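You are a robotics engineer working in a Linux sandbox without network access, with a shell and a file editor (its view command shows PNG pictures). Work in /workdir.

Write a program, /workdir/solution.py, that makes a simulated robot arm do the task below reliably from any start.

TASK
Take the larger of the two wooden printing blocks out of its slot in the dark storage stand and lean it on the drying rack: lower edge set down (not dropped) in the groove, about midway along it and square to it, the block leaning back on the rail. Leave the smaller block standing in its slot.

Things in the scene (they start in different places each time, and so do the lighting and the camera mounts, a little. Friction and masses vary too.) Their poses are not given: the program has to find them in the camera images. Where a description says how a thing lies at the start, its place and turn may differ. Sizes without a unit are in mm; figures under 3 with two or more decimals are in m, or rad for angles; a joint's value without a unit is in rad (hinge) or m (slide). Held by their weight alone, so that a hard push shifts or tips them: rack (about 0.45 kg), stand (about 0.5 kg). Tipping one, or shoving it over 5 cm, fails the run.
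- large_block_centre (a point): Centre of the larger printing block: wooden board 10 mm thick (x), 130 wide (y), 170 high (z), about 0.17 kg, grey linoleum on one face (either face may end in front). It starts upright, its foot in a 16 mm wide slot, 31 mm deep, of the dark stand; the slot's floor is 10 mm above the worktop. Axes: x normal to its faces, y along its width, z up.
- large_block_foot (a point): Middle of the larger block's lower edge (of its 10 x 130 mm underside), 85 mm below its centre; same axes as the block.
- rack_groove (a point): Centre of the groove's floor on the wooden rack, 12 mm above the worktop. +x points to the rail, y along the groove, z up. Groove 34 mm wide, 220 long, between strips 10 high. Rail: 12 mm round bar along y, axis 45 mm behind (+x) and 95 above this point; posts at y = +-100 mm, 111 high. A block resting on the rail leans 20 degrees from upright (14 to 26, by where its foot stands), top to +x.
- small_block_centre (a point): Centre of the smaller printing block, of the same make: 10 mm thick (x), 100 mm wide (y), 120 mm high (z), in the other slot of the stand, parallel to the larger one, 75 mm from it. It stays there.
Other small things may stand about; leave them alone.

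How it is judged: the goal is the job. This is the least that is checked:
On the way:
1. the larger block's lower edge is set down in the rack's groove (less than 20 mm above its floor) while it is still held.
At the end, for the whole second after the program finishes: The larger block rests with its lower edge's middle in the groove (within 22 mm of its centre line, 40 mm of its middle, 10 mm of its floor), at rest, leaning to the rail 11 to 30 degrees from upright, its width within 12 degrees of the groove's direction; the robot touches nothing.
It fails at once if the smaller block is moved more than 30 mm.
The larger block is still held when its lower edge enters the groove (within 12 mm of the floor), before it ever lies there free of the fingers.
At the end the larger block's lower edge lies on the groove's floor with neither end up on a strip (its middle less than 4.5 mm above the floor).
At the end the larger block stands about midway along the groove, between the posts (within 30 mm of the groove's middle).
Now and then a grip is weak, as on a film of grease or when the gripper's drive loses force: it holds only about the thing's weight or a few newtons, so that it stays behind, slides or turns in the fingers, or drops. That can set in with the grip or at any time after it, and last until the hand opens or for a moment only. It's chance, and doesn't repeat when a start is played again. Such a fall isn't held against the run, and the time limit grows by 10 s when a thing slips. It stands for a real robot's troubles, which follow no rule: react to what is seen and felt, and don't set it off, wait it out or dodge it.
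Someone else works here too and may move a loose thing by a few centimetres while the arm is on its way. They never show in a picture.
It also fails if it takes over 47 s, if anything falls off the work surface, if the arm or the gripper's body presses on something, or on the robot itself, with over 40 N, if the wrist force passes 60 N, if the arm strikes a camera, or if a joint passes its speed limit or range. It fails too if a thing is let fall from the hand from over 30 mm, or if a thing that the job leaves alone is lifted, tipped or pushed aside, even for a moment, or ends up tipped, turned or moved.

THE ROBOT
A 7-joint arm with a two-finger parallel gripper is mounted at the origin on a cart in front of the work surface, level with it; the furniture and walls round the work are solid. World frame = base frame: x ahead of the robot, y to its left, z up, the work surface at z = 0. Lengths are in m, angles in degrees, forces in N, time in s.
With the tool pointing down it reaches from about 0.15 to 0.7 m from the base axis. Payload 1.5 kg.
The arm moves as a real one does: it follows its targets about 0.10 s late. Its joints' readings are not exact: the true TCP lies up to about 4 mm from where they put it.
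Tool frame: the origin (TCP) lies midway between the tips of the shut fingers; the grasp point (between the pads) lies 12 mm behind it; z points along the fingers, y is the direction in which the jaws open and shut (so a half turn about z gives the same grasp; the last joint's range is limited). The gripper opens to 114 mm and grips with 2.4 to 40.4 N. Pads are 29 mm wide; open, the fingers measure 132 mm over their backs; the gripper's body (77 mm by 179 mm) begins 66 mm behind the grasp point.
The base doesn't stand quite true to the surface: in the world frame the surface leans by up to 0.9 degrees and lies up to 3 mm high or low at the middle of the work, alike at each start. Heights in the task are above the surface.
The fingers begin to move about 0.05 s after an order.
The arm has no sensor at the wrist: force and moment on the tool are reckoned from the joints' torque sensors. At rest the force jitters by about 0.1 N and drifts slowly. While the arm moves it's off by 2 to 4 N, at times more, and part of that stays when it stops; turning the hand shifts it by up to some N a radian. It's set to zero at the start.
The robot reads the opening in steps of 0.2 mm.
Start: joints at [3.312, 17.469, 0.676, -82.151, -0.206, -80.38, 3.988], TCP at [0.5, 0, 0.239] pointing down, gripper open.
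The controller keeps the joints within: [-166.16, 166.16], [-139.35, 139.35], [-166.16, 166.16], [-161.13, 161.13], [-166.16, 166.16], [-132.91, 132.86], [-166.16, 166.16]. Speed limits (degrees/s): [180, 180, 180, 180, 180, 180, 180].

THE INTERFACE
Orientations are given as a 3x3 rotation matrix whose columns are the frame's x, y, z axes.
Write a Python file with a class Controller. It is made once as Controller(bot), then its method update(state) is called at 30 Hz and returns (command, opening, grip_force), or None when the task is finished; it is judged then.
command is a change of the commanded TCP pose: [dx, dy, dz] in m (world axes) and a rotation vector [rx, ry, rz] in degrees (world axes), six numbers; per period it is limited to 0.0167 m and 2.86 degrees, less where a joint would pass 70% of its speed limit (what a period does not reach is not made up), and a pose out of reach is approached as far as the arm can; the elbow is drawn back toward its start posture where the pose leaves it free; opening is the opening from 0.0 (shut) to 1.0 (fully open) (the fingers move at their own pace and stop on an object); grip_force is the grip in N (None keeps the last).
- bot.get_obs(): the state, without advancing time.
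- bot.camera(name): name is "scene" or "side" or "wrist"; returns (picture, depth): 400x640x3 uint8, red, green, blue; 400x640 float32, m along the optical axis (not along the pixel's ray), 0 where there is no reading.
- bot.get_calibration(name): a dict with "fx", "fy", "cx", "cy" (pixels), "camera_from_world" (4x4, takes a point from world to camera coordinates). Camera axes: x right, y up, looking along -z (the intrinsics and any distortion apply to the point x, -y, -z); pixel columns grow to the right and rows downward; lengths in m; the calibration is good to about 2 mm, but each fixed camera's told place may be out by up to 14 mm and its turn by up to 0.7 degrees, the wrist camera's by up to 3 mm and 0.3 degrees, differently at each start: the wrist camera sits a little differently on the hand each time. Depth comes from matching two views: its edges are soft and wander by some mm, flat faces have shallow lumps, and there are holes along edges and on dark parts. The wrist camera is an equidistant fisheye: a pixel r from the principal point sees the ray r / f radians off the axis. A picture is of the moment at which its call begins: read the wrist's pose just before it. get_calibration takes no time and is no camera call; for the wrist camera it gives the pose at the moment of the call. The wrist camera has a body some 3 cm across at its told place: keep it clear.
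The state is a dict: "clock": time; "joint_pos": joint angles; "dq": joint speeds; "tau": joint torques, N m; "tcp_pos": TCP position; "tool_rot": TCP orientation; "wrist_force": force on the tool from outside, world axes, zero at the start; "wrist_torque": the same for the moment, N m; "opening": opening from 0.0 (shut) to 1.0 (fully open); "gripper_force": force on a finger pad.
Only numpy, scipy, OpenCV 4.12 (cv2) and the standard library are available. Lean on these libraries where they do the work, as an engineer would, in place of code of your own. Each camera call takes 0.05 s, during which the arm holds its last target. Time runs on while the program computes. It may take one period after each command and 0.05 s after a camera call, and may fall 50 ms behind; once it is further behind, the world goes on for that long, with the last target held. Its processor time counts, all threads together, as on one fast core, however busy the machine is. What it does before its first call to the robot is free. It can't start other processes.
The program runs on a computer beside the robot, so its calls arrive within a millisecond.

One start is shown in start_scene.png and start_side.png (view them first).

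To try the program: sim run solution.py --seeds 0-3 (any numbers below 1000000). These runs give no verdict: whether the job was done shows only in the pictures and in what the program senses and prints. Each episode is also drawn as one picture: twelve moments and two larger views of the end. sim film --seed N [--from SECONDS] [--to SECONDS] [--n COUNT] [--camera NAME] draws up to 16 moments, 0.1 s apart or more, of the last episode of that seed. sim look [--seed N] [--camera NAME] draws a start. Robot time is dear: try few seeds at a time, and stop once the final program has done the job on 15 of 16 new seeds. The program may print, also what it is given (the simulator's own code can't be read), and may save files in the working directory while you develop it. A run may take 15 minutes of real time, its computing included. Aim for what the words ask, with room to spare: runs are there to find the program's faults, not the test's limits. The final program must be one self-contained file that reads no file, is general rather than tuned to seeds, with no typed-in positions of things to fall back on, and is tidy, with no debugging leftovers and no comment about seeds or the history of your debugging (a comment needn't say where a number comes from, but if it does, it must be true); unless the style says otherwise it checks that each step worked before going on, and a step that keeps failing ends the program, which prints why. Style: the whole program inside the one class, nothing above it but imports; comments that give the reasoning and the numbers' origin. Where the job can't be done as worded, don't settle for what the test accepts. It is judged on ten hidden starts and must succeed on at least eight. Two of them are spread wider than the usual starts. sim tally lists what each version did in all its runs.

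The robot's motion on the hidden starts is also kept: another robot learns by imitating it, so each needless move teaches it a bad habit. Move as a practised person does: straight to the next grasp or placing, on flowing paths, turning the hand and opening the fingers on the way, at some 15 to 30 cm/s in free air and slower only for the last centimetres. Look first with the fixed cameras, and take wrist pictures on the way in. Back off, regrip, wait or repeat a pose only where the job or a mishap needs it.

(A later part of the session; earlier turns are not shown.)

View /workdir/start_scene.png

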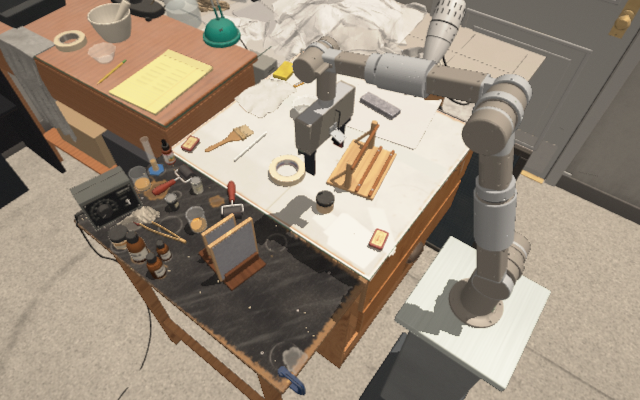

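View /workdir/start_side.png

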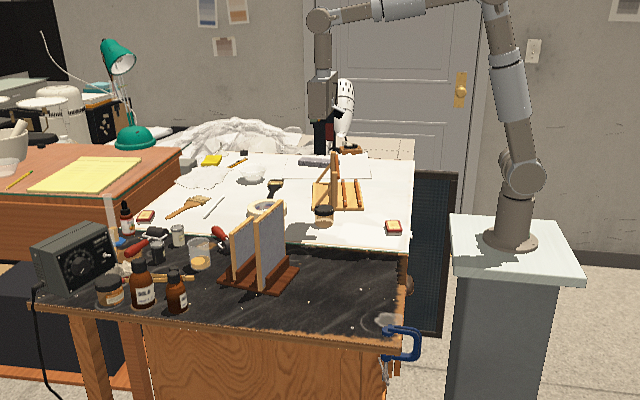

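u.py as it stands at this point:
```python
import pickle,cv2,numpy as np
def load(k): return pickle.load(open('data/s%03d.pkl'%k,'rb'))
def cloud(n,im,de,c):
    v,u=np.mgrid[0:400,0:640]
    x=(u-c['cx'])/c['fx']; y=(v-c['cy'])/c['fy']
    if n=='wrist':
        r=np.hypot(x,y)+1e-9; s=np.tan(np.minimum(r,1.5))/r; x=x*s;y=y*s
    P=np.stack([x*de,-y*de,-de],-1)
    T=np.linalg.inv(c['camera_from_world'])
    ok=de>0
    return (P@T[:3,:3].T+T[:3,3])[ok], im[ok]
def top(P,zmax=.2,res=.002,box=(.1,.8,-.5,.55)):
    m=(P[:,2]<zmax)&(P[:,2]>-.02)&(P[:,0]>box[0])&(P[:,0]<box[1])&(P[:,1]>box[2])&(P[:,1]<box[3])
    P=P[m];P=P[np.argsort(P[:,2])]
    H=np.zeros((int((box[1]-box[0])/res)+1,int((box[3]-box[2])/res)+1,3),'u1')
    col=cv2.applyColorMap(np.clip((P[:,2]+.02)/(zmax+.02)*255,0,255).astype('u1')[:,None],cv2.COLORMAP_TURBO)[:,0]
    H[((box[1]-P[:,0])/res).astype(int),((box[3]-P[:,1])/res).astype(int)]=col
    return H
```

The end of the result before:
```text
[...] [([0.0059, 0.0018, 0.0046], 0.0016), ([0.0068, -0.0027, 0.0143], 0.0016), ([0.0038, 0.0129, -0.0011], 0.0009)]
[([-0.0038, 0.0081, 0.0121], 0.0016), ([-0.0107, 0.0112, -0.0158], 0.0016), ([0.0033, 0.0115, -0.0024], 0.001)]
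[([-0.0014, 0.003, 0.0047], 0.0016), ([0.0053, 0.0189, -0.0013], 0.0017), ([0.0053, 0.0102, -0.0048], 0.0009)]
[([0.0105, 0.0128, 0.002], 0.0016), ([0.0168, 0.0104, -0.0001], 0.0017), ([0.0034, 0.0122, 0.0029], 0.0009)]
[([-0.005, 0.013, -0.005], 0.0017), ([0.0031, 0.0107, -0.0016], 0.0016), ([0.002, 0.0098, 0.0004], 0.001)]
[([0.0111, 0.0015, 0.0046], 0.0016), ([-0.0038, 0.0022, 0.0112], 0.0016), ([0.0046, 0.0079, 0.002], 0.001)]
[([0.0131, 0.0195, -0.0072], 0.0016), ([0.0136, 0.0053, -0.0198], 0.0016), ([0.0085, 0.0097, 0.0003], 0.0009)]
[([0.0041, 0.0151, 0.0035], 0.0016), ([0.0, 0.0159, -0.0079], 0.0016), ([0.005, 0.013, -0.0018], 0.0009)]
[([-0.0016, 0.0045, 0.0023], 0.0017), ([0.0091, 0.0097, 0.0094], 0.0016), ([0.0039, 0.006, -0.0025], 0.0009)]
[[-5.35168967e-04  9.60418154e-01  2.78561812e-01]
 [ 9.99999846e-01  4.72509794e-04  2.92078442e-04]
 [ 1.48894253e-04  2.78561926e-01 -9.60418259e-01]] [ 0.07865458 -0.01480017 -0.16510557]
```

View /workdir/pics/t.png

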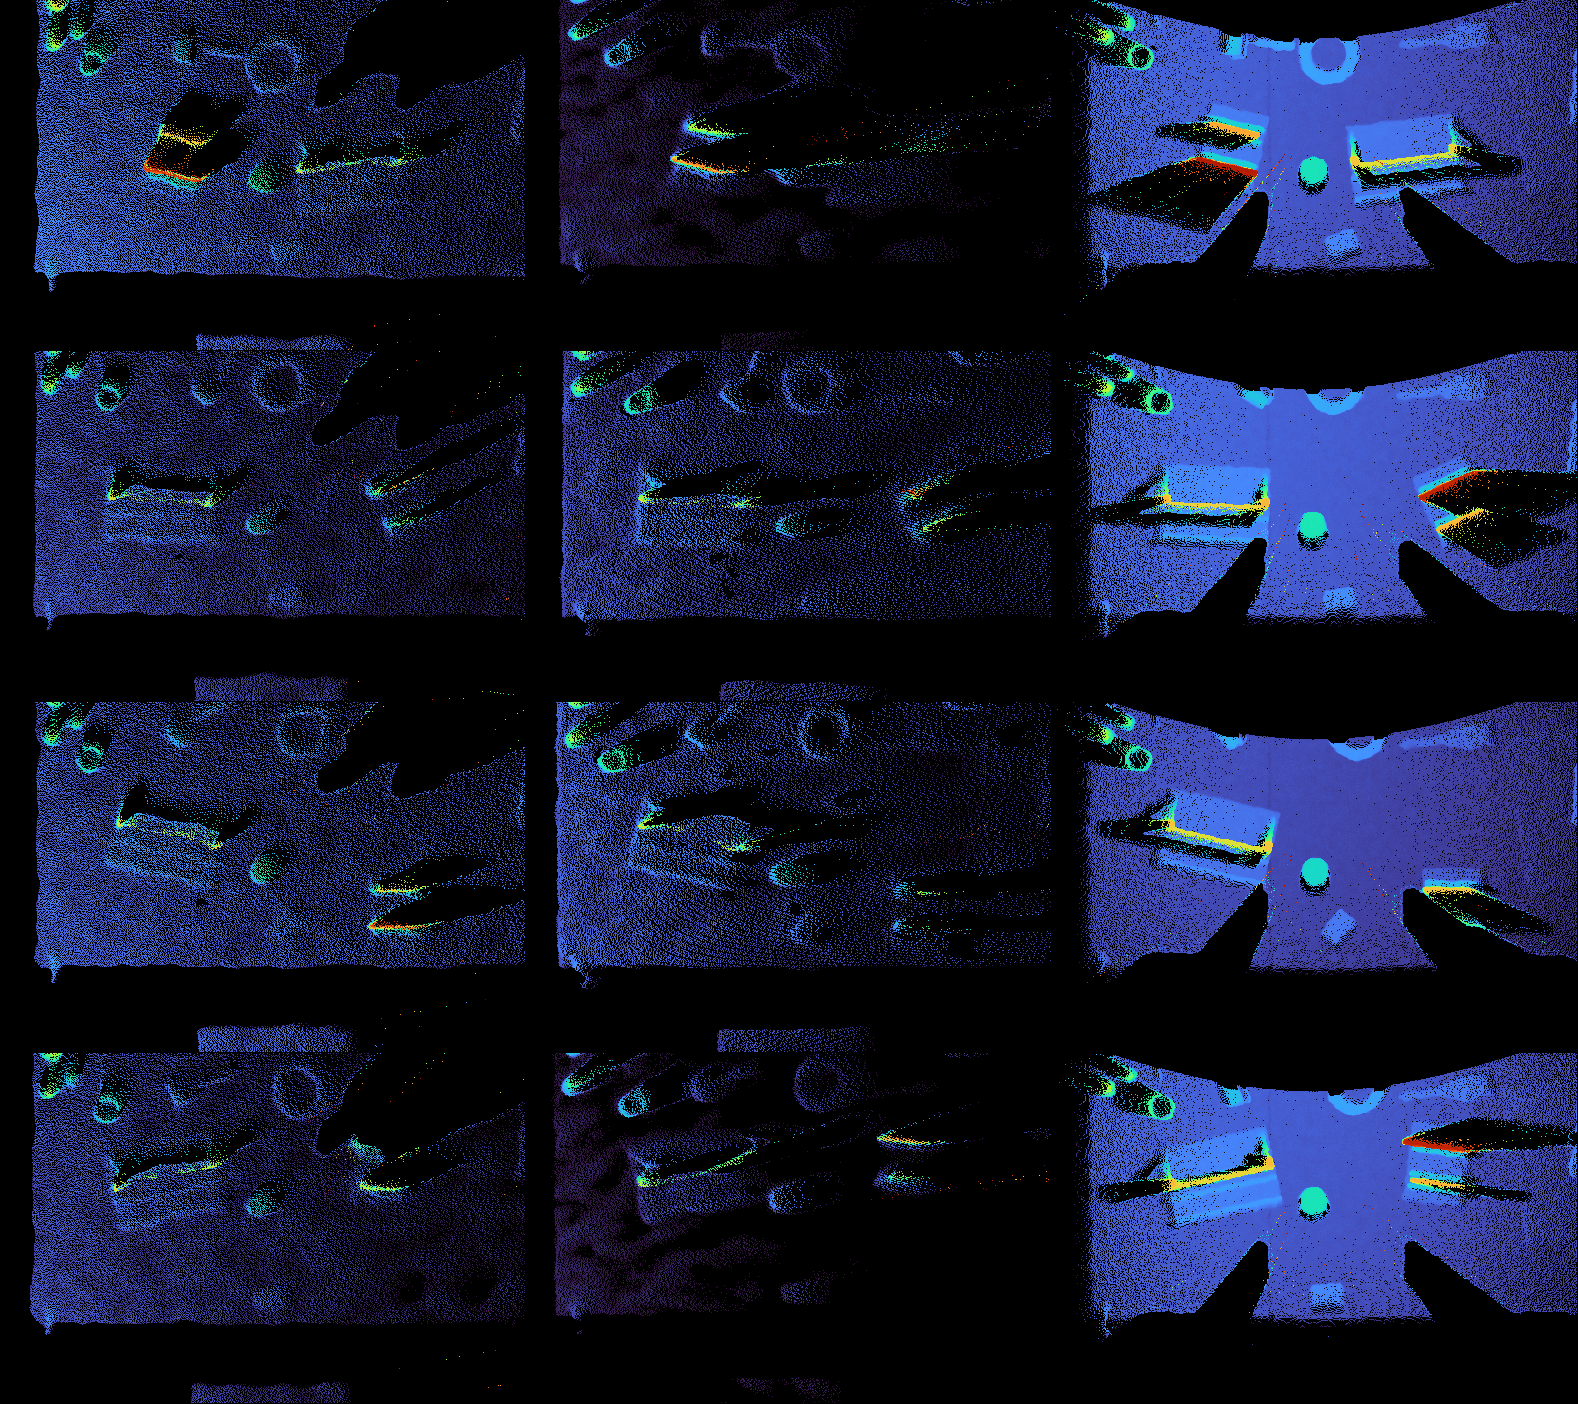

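```bash
cd /workdir; cat >> u.py <<'E'
def level(P):
    m=(abs(P[:,2])<.04)&(np.hypot(P[:,0],P[:,1])<.75)&(P[:,0]>.25);Q=P[m][::5]
    w=np.ones(len(Q),bool)
    for t in (.01,.005,.004,.003):
      A=np.c_[Q[:,0],Q[:,1],np.ones(len(Q))];c=np.linalg.lstsq(A[w],Q[w,2],rcond=None)[0];e=Q[:,2]-A@c;w=abs(e)<t
    n=np.array([-c[0],-c[1],1]);n/=np.linalg.norm(n);x=np.cross([0,1,0],n);x/=np.linalg.norm(x)
    return (P-[0,0,c[2]])@np.c_[x,np.cross(n,x),n]
def scat(a,b,ra,rb,s=3000):
    H=np.zeros((int((rb[1]-rb[0])*s),int((ra[1]-ra[0])*s)),'f4')
    m=(a>ra[0])&(a<ra[1]-1e-3)&(b>rb[0]+1e-3)&(b<rb[1])
    np.add.at(H,(((rb[1]-b[m])*s).astype(int),((a[m]-ra[0])*s).astype(int)),1)
    I=cv2.cvtColor((255-np.clip(np.log1p(H)*130,0,255)).astype('u1'),cv2.COLOR_GRAY2BGR)
    for g in np.arange(-.3,.3,.02):
        u=int((g-ra[0])*s);v=int((rb[1]-g)*s);c=(0,0,255) if abs(g)<1e-6 else (255,200,150)
        if 0<=u<I.shape[1]: I[::2,u]=c
        if 0<=v<I.shape[0]: I[v,::2]=c
    return I
E
python3 -c "
from u import *
from scipy import ndimage as N
A=[];B=[]
for k in (0,1,2,3,6,7,8,9,10):
    d=load(k);P=level(cloud('wrist',*d['wrist'])[0])
    for lo,hi,L,out in ((.104,.118,.2,A),(.174,.186,.12,B)):
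      Q=P[(P[:,2]>lo)&(P[:,2]<hi)&(P[:,0]<.6)]
      G=np.zeros((300,400));i=(Q[:,0]/.004).astype(int);j=(Q[:,1]/.004+200).astype(int);G[i,j]=1
      lab,n=N.label(G,np.ones((3,3)));l=lab[i,j];b=max(range(1,n+1),key=lambda a:np.ptp(Q[l==a,1]));Q=Q[l==b]
      c=Q.mean(0);v=np.linalg.svd(Q[:,:2]-c[:2],full_matrices=False)[2][0];v*=np.sign(v[1]);R=np.array([[v[1],-v[0]],v])
      q=Q[:,:2]@R.T;mid=np.array([np.median(q[:,0]),np.percentile(q[:,1],[1,99]).mean()])
      print(k,lo,(mid@R).round(3),np.degrees(np.arctan2(-v[0],v[1])).round(1),np.ptp(np.percentile(q[:,1],[1,99])).round(4),np.median(Q[:,2]).round(4))
      out.append(np.c_[P[:,:2]@R.T-mid+[.045*(out is A),0],P[:,2]])
A=np.vstack(A);B=np.vstack(B);A=A[(abs(A[:,1])<.13)&(A[:,0]>-.06)&(A[:,0]<.16)];B=B[(abs(B[:,1])<.1)&(abs(B[:,0])<.13)]
m=abs(A[:,1])<.08
r1=np.hstack([scat(A[m,0],A[m,2],(-.06,.16),(-.01,.19)),scat(A[~m,0],A[~m,2],(-.06,.16),(-.01,.19)),scat(A[:,1],A[:,2],(-.13,.13),(-.01,.19))])
r2=np.hstack([scat(B[:,0],B[:,2],(-.13,.13),(-.01,.19)),scat(B[:,1],B[:,2],(-.11,.11),(-.01,.19)),scat(*A[A[:,2]>.008][:,:2].T,(-.06,.16),(-.05,.15))])
w=min(r1.shape[1],r2.shape[1]);cv2.imwrite('pics/t.png',np.vstack([r1[:,:w],r2[:,:w]]))
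"
```

View /workdir/pics/t.png

```text
0 0.104 [ 0.483 -0.156] 7.0 0.2179 0.1115
0 0.174 [0.47  0.201] -13.6 0.122 0.1793
1 0.104 [0.493 0.226] -2.0 0.2181 0.111
1 0.174 [ 0.534 -0.239] 25.4 0.1223 0.1779
2 0.104 [ 0.55  -0.197] -12.1 0.213 0.1114
2 0.174 [0.548 0.137] -15.7 0.124 0.1791
3 0.104 [0.542 0.096] -9.9 0.2143 0.1125
3 0.174 [ 0.495 -0.228] 16.1 0.1251 0.1794
6 0.104 [ 0.481 -0.125] -4.5 0.2135 0.1113
6 0.174 [0.596 0.241] -13.3 0.0445 0.1786
7 0.104 [0.513 0.225] 9.6 0.2172 0.1118
7 0.174 [ 0.472 -0.111] -18.9 0.1255 0.1796
8 0.104 [ 0.531 -0.144] -3.1 0.2174 0.1112
Traceback (most recent call last):
  File "<string>", line 9, in <module>
    G=np.zeros((300,400));i=(Q[:,0]/.004).astype(int);j=(Q[:,1]/.004+200).astype(int);G[i,j]=1
                                                                                      ~^^^^^
IndexError: index 411 is out of bounds for axis 1 with size 400
```

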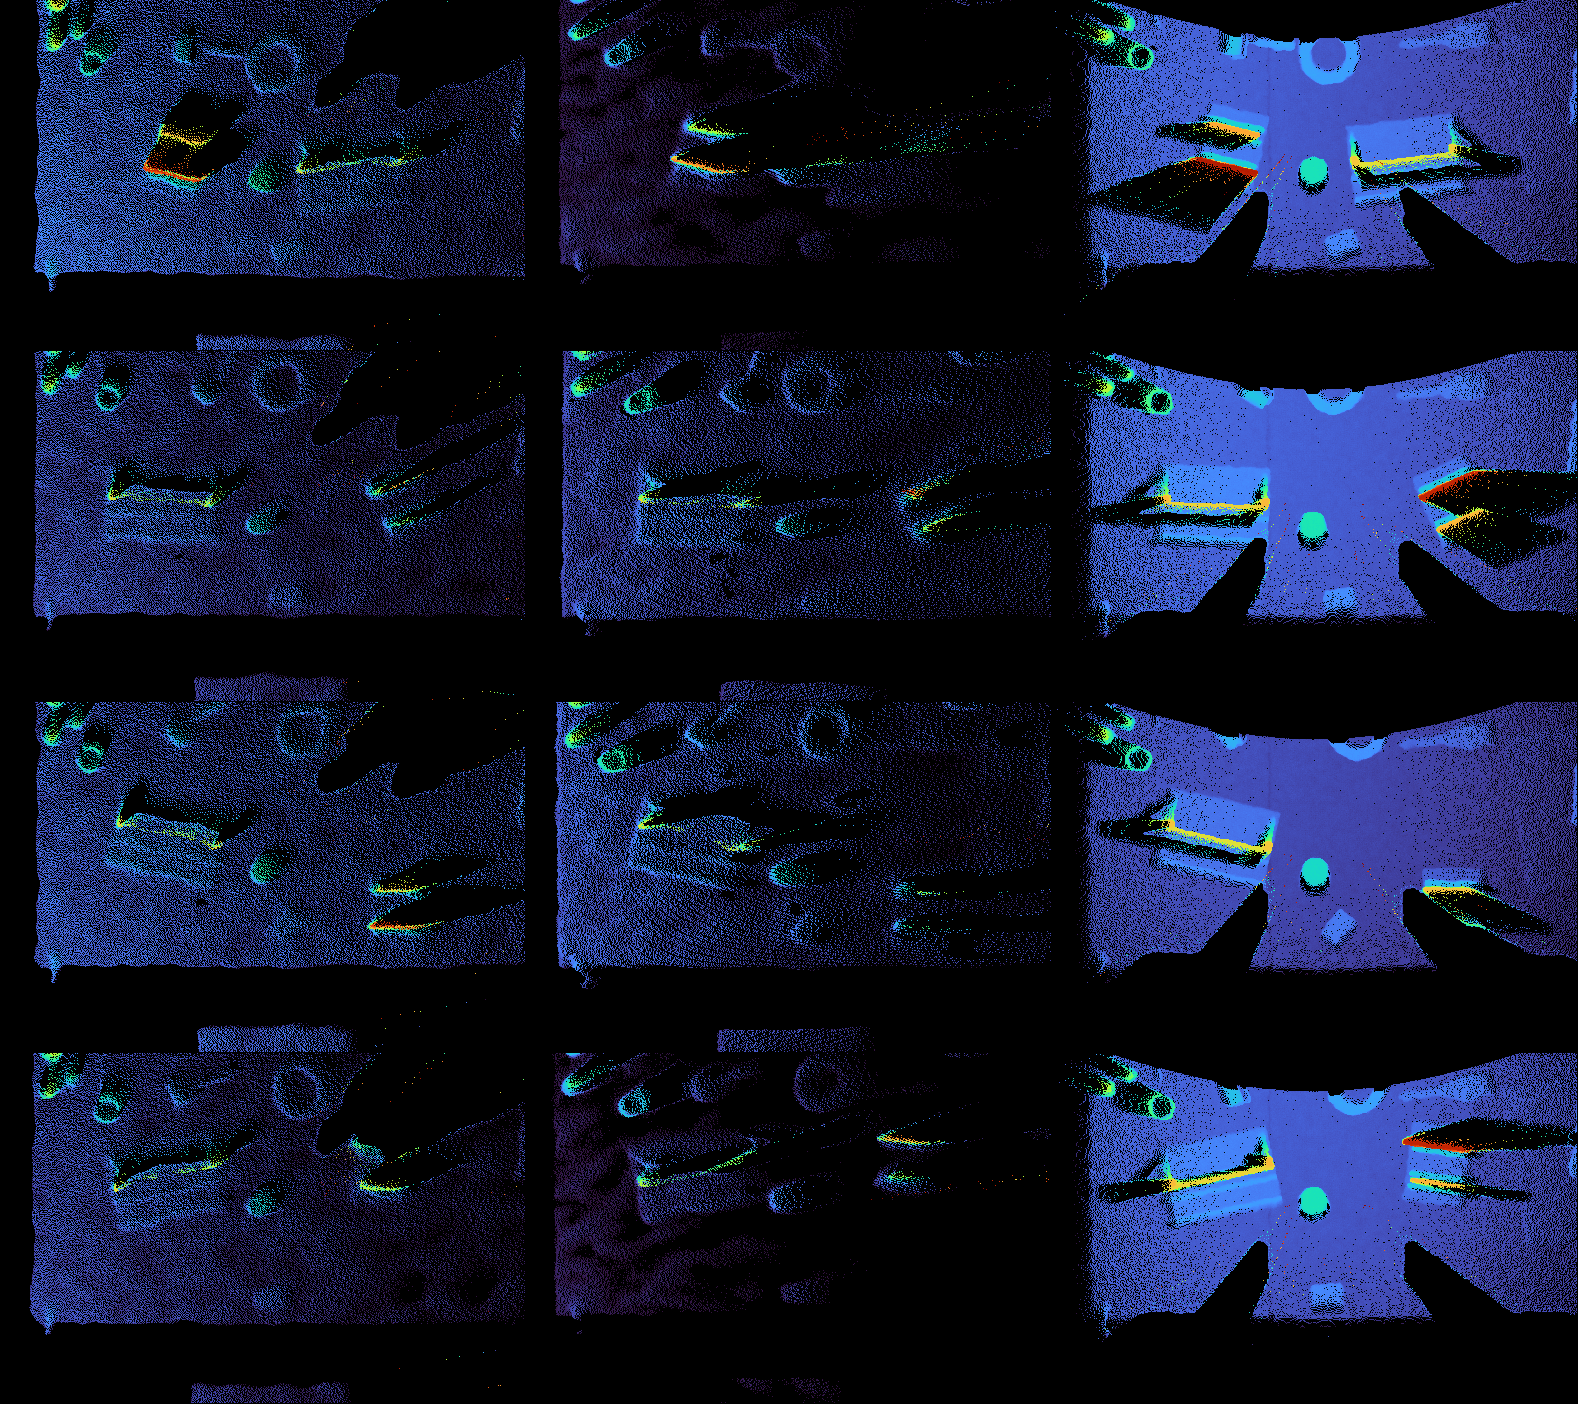

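```bash
cd /workdir; python3 -c "
from u import *
from scipy import ndimage as N
A=[];B=[]
for k in (0,1,2,3,7,8,9,10):
    d=load(k);P=level(cloud('wrist',*d['wrist'])[0])
    for lo,hi,L,out in ((.104,.118,.2,A),(.174,.186,.12,B)):
      Q=P[(P[:,2]>lo)&(P[:,2]<hi)&(P[:,0]<.62)&(abs(P[:,1])<.5)]
      G=np.zeros((300,400));i=(Q[:,0]/.004).astype(int);j=(Q[:,1]/.004+200).astype(int);G[i,j]=1
      lab,n=N.label(G,np.ones((3,3)));l=lab[i,j];b=max(range(1,n+1),key=lambda a:np.ptp(Q[l==a,1]));Q=Q[l==b]
      c=Q.mean(0);v=np.linalg.svd(Q[:,:2]-c[:2],full_matrices=False)[2][0];v*=np.sign(v[1]);R=np.array([[v[1],-v[0]],v])
      q=Q[:,:2]@R.T;mid=np.array([np.median(q[:,0]),np.percentile(q[:,1],[1,99]).mean()])
      print(k,lo,(mid@R).round(3),np.degrees(np.arctan2(-v[0],v[1])).round(1),np.ptp(np.percentile(q[:,1],[1,99])).round(4),np.median(Q[:,2]).round(4))
      out.append(np.c_[P[:,:2]@R.T-mid+[.045*(out is A),0],P[:,2]])
A=np.vstack(A);B=np.vstack(B);A=A[(abs(A[:,1])<.13)&(A[:,0]>-.06)&(A[:,0]<.16)];B=B[(abs(B[:,1])<.1)&(abs(B[:,0])<.13)]
m=abs(A[:,1])<.08
r1=np.hstack([scat(A[m,0],A[m,2],(-.06,.16),(-.01,.19)),scat(A[~m,0],A[~m,2],(-.06,.16),(-.01,.19)),scat(A[:,1],A[:,2],(-.13,.13),(-.01,.19))])
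r2=np.hstack([scat(B[:,0],B[:,2],(-.13,.13),(-.01,.19)),scat(B[:,1],B[:,2],(-.11,.11),(-.01,.19)),scat(*A[A[:,2]>.008][:,:2].T,(-.06,.16),(-.05,.15))])
w=min(r1.shape[1],r2.shape[1]);cv2.imwrite('pics/t2.png',np.vstack([r1[:,:w],r2[:,:w]]))
# fingers in tool frame
d=load(1);P=cloud('wrist',*d['wrist'])[0];st=d['st'];Q=(P-st['tcp_pos'])@st['tool_rot'];Q=Q[Q[:,2]<.02]
cv2.imwrite('pics/t3.png',np.hstack([scat(Q[:,1],-Q[:,2],(-.12,.12),(-.02,.14)),scat(Q[:,0],-Q[:,2],(-.06,.1),(-.02,.14))]))
"
```

View /workdir/pics/t2.png

View /workdir/pics/t3.png

```text
0 0.104 [ 0.483 -0.156] 7.0 0.2179 0.1115
0 0.174 [0.47  0.201] -13.6 0.122 0.1793
1 0.104 [0.493 0.226] -2.0 0.2181 0.111
1 0.174 [ 0.534 -0.239] 25.4 0.1223 0.1779
2 0.104 [ 0.55  -0.197] -12.1 0.213 0.1114
2 0.174 [0.548 0.137] -15.7 0.124 0.1791
3 0.104 [0.542 0.096] -9.9 0.2143 0.1125
3 0.174 [ 0.495 -0.228] 16.1 0.1251 0.1794
7 0.104 [0.513 0.225] 9.6 0.2172 0.1118
7 0.174 [ 0.472 -0.111] -18.9 0.1255 0.1796
8 0.104 [ 0.531 -0.144] -3.1 0.2174 0.1112
8 0.174 [0.555 0.133] -9.5 0.1253 0.1789
9 0.104 [0.552 0.213] 11.6 0.2163 0.112
9 0.174 [ 0.614 -0.218] -5.6 0.114 0.1789
10 0.104 [ 0.514 -0.244] 9.4 0.219 0.1111
10 0.174 [0.491 0.176] -10.3 0.1212 0.1791
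```

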